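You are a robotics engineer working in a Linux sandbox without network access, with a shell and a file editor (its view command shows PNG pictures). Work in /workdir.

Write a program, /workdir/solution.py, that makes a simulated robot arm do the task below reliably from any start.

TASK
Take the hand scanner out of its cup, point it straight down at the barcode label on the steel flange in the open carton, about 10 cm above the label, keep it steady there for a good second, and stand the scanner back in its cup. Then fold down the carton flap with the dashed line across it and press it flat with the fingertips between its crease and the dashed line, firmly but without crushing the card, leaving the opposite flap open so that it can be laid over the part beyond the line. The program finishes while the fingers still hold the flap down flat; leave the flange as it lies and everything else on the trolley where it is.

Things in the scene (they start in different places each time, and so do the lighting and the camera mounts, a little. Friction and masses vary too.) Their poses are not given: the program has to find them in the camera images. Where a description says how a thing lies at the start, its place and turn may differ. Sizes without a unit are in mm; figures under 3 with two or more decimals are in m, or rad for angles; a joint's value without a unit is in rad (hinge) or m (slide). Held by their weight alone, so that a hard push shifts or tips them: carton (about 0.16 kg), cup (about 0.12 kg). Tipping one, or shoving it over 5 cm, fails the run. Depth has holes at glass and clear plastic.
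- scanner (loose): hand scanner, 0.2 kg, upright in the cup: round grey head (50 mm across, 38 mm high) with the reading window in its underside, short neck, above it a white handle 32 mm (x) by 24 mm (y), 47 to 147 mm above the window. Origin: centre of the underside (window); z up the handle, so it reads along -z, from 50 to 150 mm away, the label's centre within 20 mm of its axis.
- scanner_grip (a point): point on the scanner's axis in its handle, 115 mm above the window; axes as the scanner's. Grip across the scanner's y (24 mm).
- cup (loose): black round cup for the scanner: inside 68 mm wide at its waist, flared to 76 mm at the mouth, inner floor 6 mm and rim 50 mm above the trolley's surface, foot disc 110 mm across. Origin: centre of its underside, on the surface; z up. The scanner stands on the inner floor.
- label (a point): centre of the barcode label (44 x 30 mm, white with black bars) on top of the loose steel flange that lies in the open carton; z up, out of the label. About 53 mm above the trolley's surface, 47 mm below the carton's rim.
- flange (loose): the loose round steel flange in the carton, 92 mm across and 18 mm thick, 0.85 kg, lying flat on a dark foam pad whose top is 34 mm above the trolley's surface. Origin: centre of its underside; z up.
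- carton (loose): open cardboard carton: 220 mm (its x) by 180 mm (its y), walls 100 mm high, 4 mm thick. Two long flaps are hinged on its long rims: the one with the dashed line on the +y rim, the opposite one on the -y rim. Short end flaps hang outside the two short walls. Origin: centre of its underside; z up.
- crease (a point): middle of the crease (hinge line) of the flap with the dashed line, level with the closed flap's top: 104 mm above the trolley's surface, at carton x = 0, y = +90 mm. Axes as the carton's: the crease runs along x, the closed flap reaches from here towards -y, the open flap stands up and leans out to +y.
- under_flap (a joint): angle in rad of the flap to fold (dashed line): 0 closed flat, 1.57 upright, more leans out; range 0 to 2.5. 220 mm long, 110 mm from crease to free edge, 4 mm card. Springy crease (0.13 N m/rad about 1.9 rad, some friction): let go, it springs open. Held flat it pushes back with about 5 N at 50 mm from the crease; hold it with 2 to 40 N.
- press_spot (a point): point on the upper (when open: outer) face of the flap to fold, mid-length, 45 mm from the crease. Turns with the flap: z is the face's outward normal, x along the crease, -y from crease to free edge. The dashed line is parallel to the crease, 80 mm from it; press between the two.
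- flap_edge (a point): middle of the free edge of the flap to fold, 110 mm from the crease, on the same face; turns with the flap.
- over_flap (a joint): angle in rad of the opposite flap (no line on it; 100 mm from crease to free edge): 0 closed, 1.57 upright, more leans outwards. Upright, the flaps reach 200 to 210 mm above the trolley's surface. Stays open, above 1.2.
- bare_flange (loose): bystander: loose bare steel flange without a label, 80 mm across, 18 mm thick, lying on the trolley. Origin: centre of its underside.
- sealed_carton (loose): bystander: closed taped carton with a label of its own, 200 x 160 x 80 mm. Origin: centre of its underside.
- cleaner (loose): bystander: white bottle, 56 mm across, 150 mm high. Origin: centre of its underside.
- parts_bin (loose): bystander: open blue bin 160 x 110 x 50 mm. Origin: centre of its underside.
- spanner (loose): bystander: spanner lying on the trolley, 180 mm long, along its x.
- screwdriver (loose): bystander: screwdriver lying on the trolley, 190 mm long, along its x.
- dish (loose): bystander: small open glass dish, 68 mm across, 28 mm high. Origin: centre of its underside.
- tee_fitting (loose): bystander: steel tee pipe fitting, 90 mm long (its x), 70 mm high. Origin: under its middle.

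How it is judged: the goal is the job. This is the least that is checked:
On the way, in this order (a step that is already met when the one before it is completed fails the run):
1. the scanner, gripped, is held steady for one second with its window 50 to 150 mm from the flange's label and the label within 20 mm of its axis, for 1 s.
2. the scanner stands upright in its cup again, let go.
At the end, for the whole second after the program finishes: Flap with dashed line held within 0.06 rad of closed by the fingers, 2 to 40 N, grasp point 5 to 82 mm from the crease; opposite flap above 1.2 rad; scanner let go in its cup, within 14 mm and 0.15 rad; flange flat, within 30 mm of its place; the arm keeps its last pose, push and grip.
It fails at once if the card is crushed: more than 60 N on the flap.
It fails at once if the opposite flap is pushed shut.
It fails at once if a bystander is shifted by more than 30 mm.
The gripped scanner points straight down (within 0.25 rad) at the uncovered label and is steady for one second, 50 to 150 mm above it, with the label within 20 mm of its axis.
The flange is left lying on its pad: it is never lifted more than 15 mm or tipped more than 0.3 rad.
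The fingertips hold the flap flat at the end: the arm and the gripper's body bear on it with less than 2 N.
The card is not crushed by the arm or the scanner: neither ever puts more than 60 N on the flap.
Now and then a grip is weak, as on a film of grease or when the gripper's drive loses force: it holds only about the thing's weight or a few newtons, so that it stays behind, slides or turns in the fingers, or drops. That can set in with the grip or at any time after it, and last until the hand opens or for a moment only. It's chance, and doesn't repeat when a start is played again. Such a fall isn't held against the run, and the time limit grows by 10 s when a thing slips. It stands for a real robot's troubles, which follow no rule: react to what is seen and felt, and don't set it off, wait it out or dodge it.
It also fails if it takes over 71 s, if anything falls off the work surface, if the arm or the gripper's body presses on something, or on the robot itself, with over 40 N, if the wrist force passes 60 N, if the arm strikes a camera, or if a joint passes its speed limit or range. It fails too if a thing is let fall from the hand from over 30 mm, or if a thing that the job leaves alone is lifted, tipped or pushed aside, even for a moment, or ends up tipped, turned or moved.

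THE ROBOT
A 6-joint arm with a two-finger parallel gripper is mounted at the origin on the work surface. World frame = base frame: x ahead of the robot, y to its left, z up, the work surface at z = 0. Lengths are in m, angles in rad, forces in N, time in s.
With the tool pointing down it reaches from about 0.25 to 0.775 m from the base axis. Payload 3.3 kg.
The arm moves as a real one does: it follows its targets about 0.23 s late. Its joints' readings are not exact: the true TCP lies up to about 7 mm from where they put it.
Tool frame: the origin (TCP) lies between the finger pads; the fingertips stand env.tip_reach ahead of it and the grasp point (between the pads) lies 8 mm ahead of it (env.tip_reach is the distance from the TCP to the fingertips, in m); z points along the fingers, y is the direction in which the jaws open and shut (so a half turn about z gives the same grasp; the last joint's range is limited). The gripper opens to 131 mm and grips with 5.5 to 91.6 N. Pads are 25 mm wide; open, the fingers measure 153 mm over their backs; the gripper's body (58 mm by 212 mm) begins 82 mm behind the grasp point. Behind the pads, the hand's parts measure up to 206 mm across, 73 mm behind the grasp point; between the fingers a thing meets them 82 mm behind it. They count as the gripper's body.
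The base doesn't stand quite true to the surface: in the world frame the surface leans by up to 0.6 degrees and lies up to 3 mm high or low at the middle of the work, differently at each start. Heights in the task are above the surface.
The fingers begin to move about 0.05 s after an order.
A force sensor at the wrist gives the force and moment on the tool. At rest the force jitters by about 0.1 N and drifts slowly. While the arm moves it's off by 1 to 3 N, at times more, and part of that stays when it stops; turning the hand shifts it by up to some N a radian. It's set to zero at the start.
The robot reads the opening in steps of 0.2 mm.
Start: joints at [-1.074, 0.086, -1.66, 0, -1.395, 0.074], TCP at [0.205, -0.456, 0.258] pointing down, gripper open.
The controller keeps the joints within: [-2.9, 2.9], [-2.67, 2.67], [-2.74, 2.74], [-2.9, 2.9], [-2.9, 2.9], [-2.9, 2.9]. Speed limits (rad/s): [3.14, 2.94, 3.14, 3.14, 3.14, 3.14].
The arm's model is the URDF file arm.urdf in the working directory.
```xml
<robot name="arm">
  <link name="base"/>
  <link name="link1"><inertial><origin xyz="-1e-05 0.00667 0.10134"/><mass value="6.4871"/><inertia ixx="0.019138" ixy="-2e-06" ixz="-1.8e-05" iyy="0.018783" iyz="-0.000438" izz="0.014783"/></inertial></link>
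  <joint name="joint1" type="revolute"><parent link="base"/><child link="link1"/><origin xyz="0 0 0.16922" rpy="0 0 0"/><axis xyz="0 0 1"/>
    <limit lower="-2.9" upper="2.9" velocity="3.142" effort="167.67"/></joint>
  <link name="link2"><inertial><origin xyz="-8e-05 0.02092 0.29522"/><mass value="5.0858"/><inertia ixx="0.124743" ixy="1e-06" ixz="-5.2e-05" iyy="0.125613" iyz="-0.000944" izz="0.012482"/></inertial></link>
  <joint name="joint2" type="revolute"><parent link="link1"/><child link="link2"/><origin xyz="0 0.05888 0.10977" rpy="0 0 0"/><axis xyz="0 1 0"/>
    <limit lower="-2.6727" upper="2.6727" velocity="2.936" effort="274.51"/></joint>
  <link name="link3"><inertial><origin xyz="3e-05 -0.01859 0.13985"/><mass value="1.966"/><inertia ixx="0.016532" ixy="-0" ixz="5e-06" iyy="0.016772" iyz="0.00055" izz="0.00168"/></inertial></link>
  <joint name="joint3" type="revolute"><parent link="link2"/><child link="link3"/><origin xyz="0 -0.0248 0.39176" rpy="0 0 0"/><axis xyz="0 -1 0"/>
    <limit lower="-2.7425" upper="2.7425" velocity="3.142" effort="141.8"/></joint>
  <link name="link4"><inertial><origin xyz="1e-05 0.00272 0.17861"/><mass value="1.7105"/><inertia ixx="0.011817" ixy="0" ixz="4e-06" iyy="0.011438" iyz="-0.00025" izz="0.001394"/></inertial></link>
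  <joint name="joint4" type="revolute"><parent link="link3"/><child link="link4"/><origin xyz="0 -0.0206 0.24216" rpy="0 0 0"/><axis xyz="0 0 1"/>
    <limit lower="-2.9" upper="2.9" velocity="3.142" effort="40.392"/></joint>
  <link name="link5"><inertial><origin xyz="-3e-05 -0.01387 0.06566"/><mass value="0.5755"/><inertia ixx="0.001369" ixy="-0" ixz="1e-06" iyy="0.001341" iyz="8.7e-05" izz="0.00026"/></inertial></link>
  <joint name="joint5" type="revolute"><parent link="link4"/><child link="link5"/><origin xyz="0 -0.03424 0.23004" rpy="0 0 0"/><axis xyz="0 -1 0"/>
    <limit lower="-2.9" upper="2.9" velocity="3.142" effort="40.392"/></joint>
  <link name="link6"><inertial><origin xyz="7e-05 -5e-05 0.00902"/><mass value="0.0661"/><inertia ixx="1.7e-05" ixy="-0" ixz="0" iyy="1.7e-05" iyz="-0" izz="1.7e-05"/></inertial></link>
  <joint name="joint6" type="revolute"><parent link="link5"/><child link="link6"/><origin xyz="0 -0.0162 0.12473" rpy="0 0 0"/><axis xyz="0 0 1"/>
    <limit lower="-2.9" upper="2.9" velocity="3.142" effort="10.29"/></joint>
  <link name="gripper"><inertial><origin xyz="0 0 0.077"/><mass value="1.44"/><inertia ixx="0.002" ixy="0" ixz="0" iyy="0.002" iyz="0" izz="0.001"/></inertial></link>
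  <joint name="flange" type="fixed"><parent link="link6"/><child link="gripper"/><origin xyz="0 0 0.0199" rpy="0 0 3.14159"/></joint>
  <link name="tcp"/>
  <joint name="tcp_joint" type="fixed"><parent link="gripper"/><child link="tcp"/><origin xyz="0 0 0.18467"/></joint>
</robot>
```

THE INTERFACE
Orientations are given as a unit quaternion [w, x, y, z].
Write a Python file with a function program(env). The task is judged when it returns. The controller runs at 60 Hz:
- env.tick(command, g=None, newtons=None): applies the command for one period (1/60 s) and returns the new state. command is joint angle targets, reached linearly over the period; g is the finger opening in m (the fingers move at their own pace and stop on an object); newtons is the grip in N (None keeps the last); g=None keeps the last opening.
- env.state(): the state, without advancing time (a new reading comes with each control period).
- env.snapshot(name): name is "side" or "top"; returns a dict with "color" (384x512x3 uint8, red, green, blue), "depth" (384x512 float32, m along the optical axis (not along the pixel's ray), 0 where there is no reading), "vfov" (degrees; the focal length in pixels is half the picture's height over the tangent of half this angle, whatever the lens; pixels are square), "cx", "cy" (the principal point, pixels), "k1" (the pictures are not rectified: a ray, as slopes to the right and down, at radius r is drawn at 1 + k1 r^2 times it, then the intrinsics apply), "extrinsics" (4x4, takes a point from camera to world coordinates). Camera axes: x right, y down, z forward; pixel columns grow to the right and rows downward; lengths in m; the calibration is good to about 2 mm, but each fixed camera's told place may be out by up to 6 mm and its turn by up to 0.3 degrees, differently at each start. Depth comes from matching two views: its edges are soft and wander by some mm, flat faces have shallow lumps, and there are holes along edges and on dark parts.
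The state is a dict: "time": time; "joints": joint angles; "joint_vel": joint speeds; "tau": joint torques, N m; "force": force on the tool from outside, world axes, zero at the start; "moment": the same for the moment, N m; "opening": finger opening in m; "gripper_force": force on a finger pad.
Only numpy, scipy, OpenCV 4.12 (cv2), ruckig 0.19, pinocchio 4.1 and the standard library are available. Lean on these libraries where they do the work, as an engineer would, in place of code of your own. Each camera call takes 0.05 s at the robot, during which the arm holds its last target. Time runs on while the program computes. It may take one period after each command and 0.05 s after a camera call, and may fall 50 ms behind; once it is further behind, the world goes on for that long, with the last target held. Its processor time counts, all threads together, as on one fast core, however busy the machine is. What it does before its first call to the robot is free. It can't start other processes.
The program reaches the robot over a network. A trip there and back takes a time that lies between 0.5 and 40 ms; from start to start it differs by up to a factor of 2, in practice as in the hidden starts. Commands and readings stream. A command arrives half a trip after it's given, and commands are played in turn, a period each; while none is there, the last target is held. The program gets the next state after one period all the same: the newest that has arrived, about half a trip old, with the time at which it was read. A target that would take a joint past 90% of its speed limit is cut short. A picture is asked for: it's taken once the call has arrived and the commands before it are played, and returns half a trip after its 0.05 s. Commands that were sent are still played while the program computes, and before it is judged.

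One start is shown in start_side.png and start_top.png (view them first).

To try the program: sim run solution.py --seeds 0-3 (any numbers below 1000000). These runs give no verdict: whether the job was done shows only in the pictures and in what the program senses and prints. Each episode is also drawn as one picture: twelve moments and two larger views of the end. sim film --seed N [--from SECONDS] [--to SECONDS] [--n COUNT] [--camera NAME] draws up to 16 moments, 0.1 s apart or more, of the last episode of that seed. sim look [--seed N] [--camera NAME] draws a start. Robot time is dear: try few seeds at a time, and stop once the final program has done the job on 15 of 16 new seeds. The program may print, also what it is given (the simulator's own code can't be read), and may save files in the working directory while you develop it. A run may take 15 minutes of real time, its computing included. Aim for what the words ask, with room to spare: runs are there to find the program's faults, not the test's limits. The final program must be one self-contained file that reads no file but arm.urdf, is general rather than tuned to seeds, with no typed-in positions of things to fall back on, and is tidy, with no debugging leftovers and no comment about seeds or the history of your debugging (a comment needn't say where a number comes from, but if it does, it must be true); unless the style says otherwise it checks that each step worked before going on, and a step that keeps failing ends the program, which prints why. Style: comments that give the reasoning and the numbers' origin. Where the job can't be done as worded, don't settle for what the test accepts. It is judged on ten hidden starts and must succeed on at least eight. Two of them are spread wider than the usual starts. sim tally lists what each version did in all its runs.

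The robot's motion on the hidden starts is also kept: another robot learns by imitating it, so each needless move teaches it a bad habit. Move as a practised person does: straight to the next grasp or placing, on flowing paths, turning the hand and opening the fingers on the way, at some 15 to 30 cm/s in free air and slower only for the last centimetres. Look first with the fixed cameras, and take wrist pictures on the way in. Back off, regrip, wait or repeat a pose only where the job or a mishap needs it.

View /workdir/start_side.png

View /workdir/start_top.png

```bash
cd /workdir; ls -la; cat arm.urdf | head -50; sim --help; sim run --help; sim look --help; nproc; python3 -V
```

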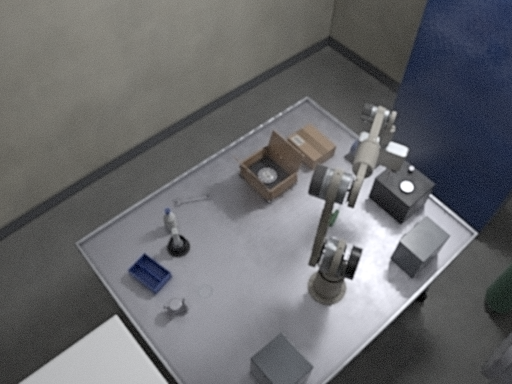

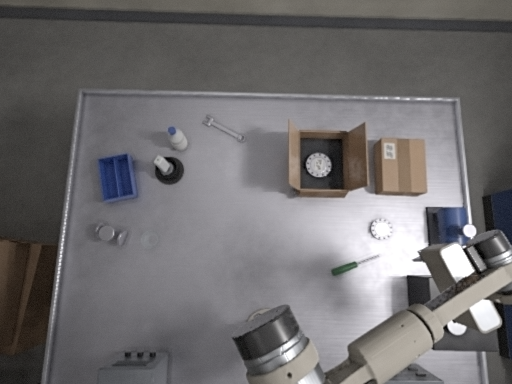

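```text
total 552
drwxr-xr-x  3 agent agent   4096 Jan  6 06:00 .
drwxr-xr-x 23 root  root    4096 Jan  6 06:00 ..
-rw-r--r--  1 agent agent   3051 Jan  1  1970 arm.urdf
drwxr-xr-x  2 agent agent   4096 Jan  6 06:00 pics
-rw-r--r--  1 agent agent 297966 Jan  1  1970 start_side.png
-rw-r--r--  1 agent agent 246150 Jan  1  1970 start_top.png
<robot name="arm">
  <link name="base"/>
  <link name="link1"><inertial><origin xyz="-1e-05 0.00667 0.10134"/><mass value="6.4871"/><inertia ixx="0.019138" ixy="-2e-06" ixz="-1.8e-05" iyy="0.018783" iyz="-0.000438" izz="0.014783"/></inertial></link>
  <joint name="joint1" type="revolute"><parent link="base"/><child link="link1"/><origin xyz="0 0 0.16922" rpy="0 0 0"/><axis xyz="0 0 1"/>
    <limit lower="-2.9" upper="2.9" velocity="3.142" effort="167.67"/></joint>
  <link name="link2"><inertial><origin xyz="-8e-05 0.02092 0.29522"/><mass value="5.0858"/><inertia ixx="0.124743" ixy="1e-06" ixz="-5.2e-05" iyy="0.125613" iyz="-0.000944" izz="0.012482"/></inertial></link>
  <joint name="joint2" type="revolute"><parent link="link1"/><child link="link2"/><origin xyz="0 0.05888 0.10977" rpy="0 0 0"/><axis xyz="0 1 0"/>
    <limit lower="-2.6727" upper="2.6727" velocity="2.936" effort="274.51"/></joint>
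  <link name="link3"><inertial><origin xyz="3e-05 -0.01859 0.13985"/><mass value="1.966"/><inertia ixx="0.016532" ixy="-0" ixz="5e-06" iyy="0.016772" iyz="0.00055" izz="0.00168"/></inertial></link>
  <joint name="joint3" type="revolute"><parent link="link2"/><child link="link3"/><origin xyz="0 -0.0248 0.39176" rpy="0 0 0"/><axis xyz="0 -1 0"/>
    <limit lower="-2.7425" upper="2.7425" velocity="3.142" effort="141.8"/></joint>
  <link name="link4"><inertial><origin xyz="1e-05 0.00272 0.17861"/><mass value="1.7105"/><inertia ixx="0.011817" ixy="0" ixz="4e-06" iyy="0.011438" iyz="-0.00025" izz="0.001394"/></inertial></link>
  <joint name="joint4" type="revolute"><parent link="link3"/><child link="link4"/><origin xyz="0 -0.0206 0.24216" rpy="0 0 0"/><axis xyz="0 0 1"/>
    <limit lower="-2.9" upper="2.9" velocity="3.142" effort="40.392"/></joint>
  <link name="link5"><inertial><origin xyz="-3e-05 -0.01387 0.06566"/><mass value="0.5755"/><inertia ixx="0.001369" ixy="-0" ixz="1e-06" iyy="0.001341" iyz="8.7e-05" izz="0.00026"/></inertial></link>
  <joint name="joint5" type="revolute"><parent link="link4"/><child link="link5"/><origin xyz="0 -0.03424 0.23004" rpy="0 0 0"/><axis xyz="0 -1 0"/>
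    <limit lower="-2.9" upper="2.9" velocity="3.142" effort="40.392"/></joint>
  <link name="link6"><inertial><origin xyz="7e-05 -5e-05 0.00902"/><mass value="0.0661"/><inertia ixx="1.7e-05" ixy="-0" ixz="0" iyy="1.7e-05" iyz="-0" izz="1.7e-05"/></inertial></link>
  <joint name="joint6" type="revolute"><parent link="link5"/><child link="link6"/><origin xyz="0 -0.0162 0.12473" rpy="0 0 0"/><axis xyz="0 0 1"/>
    <limit lower="-2.9" upper="2.9" velocity="3.142" effort="10.29"/></joint>
  <link name="gripper"><inertial><origin xyz="0 0 0.077"/><mass value="1.44"/><inertia ixx="0.002" ixy="0" ixz="0" iyy="0.002" iyz="0" izz="0.001"/></inertial></link>
  <joint name="flange" type="fixed"><parent link="link6"/><child link="gripper"/><origin xyz="0 0 0.0199" rpy="0 0 3.14159"/></joint>
  <link name="tcp"/>
  <joint name="tcp_joint" type="fixed"><parent link="gripper"/><child link="tcp"/><origin xyz="0 0 0.18467"/></joint>
</robot>usage: sim [-h] {run,look,film,tally} ...

positional arguments:
  {run,look,film,tally}

options:
  -h, --help            show this help message and exit
usage: sim run [-h] [--seeds SEEDS] [--film] program

positional arguments:
  program

options:
  -h, --help     show this help message and exit
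  --seeds SEEDS
  --film
usage: sim look [-h] [--seed SEED] [--camera CAMERA]

options:
  -h, --help       show this help message and exit
  --seed SEED
  --camera CAMERA
4
Python 3.13.15
```

```bash
cd /workdir; mkdir -p data; cat > grab.py <<'E'
import numpy as np, pickle, os, glob
def program(env):
    n=len(glob.glob('data/g*.pkl'))
    s=env.state()
    d={'top':[env.snapshot('top') for _ in range(3)],'side':[env.snapshot('side') for _ in range(3)],'state':s}
    import hashlib
    name='data/g_%s.pkl'%hashlib.md5(d['top'][0]['extrinsics'].tobytes()).hexdigest()[:6]
    pickle.dump(d,open(name,'wb'))
    print(name, env.tip_reach, [a for a in dir(env) if a[0]!='_'])
    if n==0:
        print(s)
        for c in('top','side'): print({k:v for k,v in d[c][0].items() if k not in('color','depth')})
E
sim run grab.py --seeds 0-11; ls data pics
```

```text
seed 0: ran (1.61 s)
  peaks (forces smoothed over 0.04 s; joint_speed as a share of its limit): {'wrist_N': 0.02, 'joint_speed': 0.0}
  printed:
    data/g_68fc1c.pkl 0.019 ['PlanningError', 'snapshot', 'state', 'tick', 'tip_reach']
    {'time': 0.0, 'joints': array([-1.07400865e+00,  8.64877312e-02, -1.66077009e+00,  1.17046943e-04,
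           -1.39520198e+00,  7.39731660e-02]), 'joint_vel': array([ 3.34762872e-04, -2.23401847e-04, -4.42579612e-04, -6.13066828e-05,
           -9.59832623e-04,  1.54655672e-04]), 'tau': array([-6.83391614e-02, -2.21587557e+01,  2.30592728e+01, -9.78823797e-01,
            1.33053281e-02,  1.79217638e-03]), 'force': array([0., 0., 0.]), 'moment': array([-5.20219994e-05, -7.31966152e-04,  4.42773938e-04]), 'gripper_force': 0.0, 'opening': 0.131222}
    {'vfov': 58.854204997997776, 'cx': 259.6959961204873, 'cy': 193.29347612963977, 'k1': 0.009236585182814127, 'extrinsics': array([[-0.00729332, -0.9824841 ,  0.18620364,  0.26676928],
           [-0.99996608,  0.0078783 ,  0.00240187,  0.03278869],
           [-0.00382677, -0.1861798 , -0.98250824,  1.26611061],
           [ 0.        ,  0.        ,  0.        ,  1.        ]])}
    {'vfov': 43.10960216423017, 'cx': 252.32717826958614, 'cy': 202.3959864599905, 'k1': -0.16415809798977474, 'extrinsics': array([[-0.64209279, -0.64122519,  0.42017509, -0.44118958],
           [-0.76660722,  0.53311729, -0.35790966,  0.81993861],
           [ 0.00549809, -0.55192047, -0.83387863,  1.95529443],
           [ 0.        ,  0.        ,  0.        ,  1.        ]])}
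seed 1: ran (1.62 s)
  peaks (forces smoothed over 0.04 s; joint_speed as a share of its limit): {'wrist_N': 0.02, 'joint_speed': 0.0}
  printed:
    data/g_009113.pkl 0.019 ['PlanningError', 'snapshot', 'state', 'tick', 'tip_reach']
    {'time': 0.0, 'joints': array([-1.07400161e+00,  8.64988474e-02, -1.66078970e+00,  1.00822420e-04,
           -1.39519805e+00,  7.40062466e-02]), 'joint_vel': array([-0.00016516,  0.00021105, -0.00089074,  0.00058235,  0.0014282 ,
            0.00049179]), 'tau': array([ 1.63897032e-01, -2.83465021e+01,  1.91083013e+01, -9.43182741e-01,
            1.26789169e-02,  4.10376936e-03]), 'force': array([0., 0., 0.]), 'moment': array([0.0084839 , 0.00565561, 0.00319683]), 'gripper_force': 0.0, 'opening': 0.131222}
    {'vfov': 58.854204997997776, 'cx': 259.6959961204873, 'cy': 193.29347612963977, 'k1': 0.009236585182814127, 'extrinsics': array([[-1.98434291e-02, -9.82279118e-01,  1.86370524e-01,
             2.59692091e-01],
           [-9.99795337e-01,  2.02300293e-02,  1.72599469e-04,
             5.11131403e-02],
           [-3.93982201e-03, -1.86328956e-01, -9.82479515e-01,
             1.28619806e+00],
           [ 0.00000000e+00,  0.00000000e+00,  0.00000000e+00,
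             1.00000000e+00]])}
    {'vfov': 43.10960216423017, 'cx': 252.32717826958614, 'cy': 202.3959864599905, 'k1': -0.16415809798977474, 'extrinsics': array([[-0.6694888 , -0.61879026,  0.41095422, -0.42567786],
           [-0.74280052,  0.56190804, -0.36401476,  0.84621521],
           [-0.00566969, -0.54896081, -0.83582886,  1.96948644],
           [ 0.        ,  0.        ,  0.        ,  1.        ]])}
seed 2: ran (1.62 s)
  peaks (forces smoothed over 0.04 s; joint_speed as a share of its limit): {'wrist_N': 0.02, 'joint_speed': 0.0}
  printed:
    data/g_1589ed.pkl 0.019 ['PlanningError', 'snapshot', 'state', 'tick', 'tip_reach']
    {'time': 0.0, 'joints': array([-1.07397819e+00,  8.64980824e-02, -1.66078195e+00,  1.17243619e-04,
           -1.39521257e+00,  7.40163706e-02]), 'joint_vel': array([-0.00025698, -0.00030165,  0.00023429,  0.00035324,  0.0009177 ,
           -0.0006385 ]), 'tau': array([-1.22137479e-01, -2.82770663e+01,  1.91192339e+01, -9.87157004e-01,
            1.48194659e-02, -3.21418545e-03]), 'force': array([0., 0., 0.]), 'moment': array([-0.00013024,  0.00123253,  0.00092944]), 'gripper_force': 0.0, 'opening': 0.131222}
    {'vfov': 58.854204997997776, 'cx': 259.6959961204873, 'cy': 193.29347612963977, 'k1': 0.009236585182814127, 'extrinsics': array([[ 0.01432249, -0.98134285,  0.19173177,  0.25820555],
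           [-0.99967858, -0.01806531, -0.01778723,  0.05841792],
           [ 0.02091907, -0.19141538, -0.98128617,  1.28896446],
           [ 0.        ,  0.        ,  0.        ,  1.        ]])}
    {'vfov': 43.10960216423017, 'cx': 252.32717826958614, 'cy': 202.3959864599905, 'k1': -0.16415809798977474, 'extrinsics': array([[-0.65032103, -0.62852905,  0.42665418, -0.4491814 ],
           [-0.75963831,  0.54224439, -0.35905523,  0.8352897 ],
           [-0.00567419, -0.55760403, -0.83008767,  1.98760225],
           [ 0.        ,  0.        ,  0.        ,  1.        ]])}
seed 3: ran (1.62 s)
  peaks (forces smoothed over 0.04 s; joint_speed as a share of its limit): {'wrist_N': 0.02, 'joint_speed': 0.0}
  printed:
    data/g_504742.pkl 0.019 ['PlanningError', 'snapshot', 'state', 'tick', 'tip_reach']
    {'time': 0.0, 'joints': array([-1.07398837e+00,  8.64999560e-02, -1.66079389e+00,  1.17630174e-04,
           -1.39517845e+00,  7.39997377e-02]), 'joint_vel': array([-3.60597087e-04,  3.62103259e-04, -3.30844715e-05,  2.67710498e-04,
           -1.52791344e-04, -2.66106517e-04]), 'tau': array([-2.13228952e-01, -2.85669279e+01,  1.90674081e+01, -9.99175711e-01,
           -6.96934580e-03, -6.61985907e-04]), 'force': array([0., 0., 0.]), 'moment': array([-0.00667891,  0.0010461 ,  0.0050915 ]), 'gripper_force': 0.0, 'opening': 0.131222}
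    {'vfov': 58.854204997997776, 'cx': 259.6959961204873, 'cy': 193.29347612963977, 'k1': 0.009236585182814127, 'extrinsics': array([[ 0.02321045, -0.9851888 ,  0.16989496,  0.26071436],
           [-0.99968882, -0.02131826,  0.01295335,  0.04685628],
           [-0.00913963, -0.17014275, -0.98537704,  1.28635241],
           [ 0.        ,  0.        ,  0.        ,  1.        ]])}
    {'vfov': 43.10960216423017, 'cx': 252.32717826958614, 'cy': 202.3959864599905, 'k1': -0.16415809798977474, 'extrinsics': array([[-6.55831997e-01, -6.17668444e-01,  4.34016227e-01,
            -4.81290816e-01],
           [-7.54906832e-01,  5.36408672e-01, -3.77334614e-01,
             8.49064047e-01],
           [ 2.57615716e-04, -5.75109929e-01, -8.18076099e-01,
             1.93941648e+00],
           [ 0.00000000e+00,  0.00000000e+00,  0.00000000e+00,
             1.00000000e+00]])}
seed 4: ran (1.62 s)
  peaks (forces smoothed over 0.04 s; joint_speed as a share of its limit): {'wrist_N': 0.02, 'joint_speed': 0.0}
  printed:
    data/g_d1ab02.pkl 0.019 ['PlanningError', 'snapshot', 'state', 'tick', 'tip_reach']
seed 5: ran (1.62 s)
  peaks (forces smoothed over 0.04 s; joint_speed as a share of its limit): {'wrist_N': 0.02, 'joint_speed': 0.0}
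  printed:
    data/g_af05df.pkl 0.019 ['PlanningError', 'snapshot', 'state', 'tick', 'tip_reach']
seed 6: ran (1.61 s)
  peaks (forces smoothed over 0.04 s; joint_speed as a share of its limit): {'wrist_N': 0.02, 'joint_speed': 0.0}
  printed:
    data/g_5d2c2e.pkl 0.019 ['PlanningError', 'snapshot', 'state', 'tick', 'tip_reach']
seed 7: ran (1.62 s)
  peaks (forces smoothed over 0.04 s; joint_speed as a share of its limit): {'wrist_N': 0.02, 'joint_speed': 0.0}
  printed:
    data/g_d85648.pkl 0.019 ['PlanningError', 'snapshot', 'state', 'tick', 'tip_reach']
seed 8: ran (1.62 s)
  peaks (forces smoothed over 0.04 s; joint_speed as a share of its limit): {'wrist_N': 0.03, 'joint_speed': 0.0}
  printed:
    data/g_40c335.pkl 0.019 ['PlanningError', 'snapshot', 'state', 'tick', 'tip_reach']
seed 9: ran (1.61 s)
  peaks (forces smoothed over 0.04 s; joint_speed as a share of its limit): {'wrist_N': 0.03, 'joint_speed': 0.0}
  printed:
    data/g_cf50f9.pkl 0.019 ['PlanningError', 'snapshot', 'state', 'tick', 'tip_reach']
seed 10: ran (1.61 s)
  peaks (forces smoothed over 0.04 s; joint_speed as a share of its limit): {'wrist_N': 0.03, 'joint_speed': 0.0}
  printed:
    data/g_365ac8.pkl 0.019 ['PlanningError', 'snapshot', 'state', 'tick', 'tip_reach']
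seed 11: ran (1.61 s)
  peaks (forces smoothed over 0.04 s; joint_speed as a share of its limit): {'wrist_N': 0.03, 'joint_speed': 0.0}
  printed:
    data/g_7fa6f8.pkl 0.019 ['PlanningError', 'snapshot', 'state', 'tick', 'tip_reach']
12 run
data:
g_009113.pkl
g_1589ed.pkl
g_365ac8.pkl
g_40c335.pkl
g_504742.pkl
g_5d2c2e.pkl
g_68fc1c.pkl
g_7fa6f8.pkl
g_af05df.pkl
g_cf50f9.pkl
g_d1ab02.pkl
g_d85648.pkl

pics:
```

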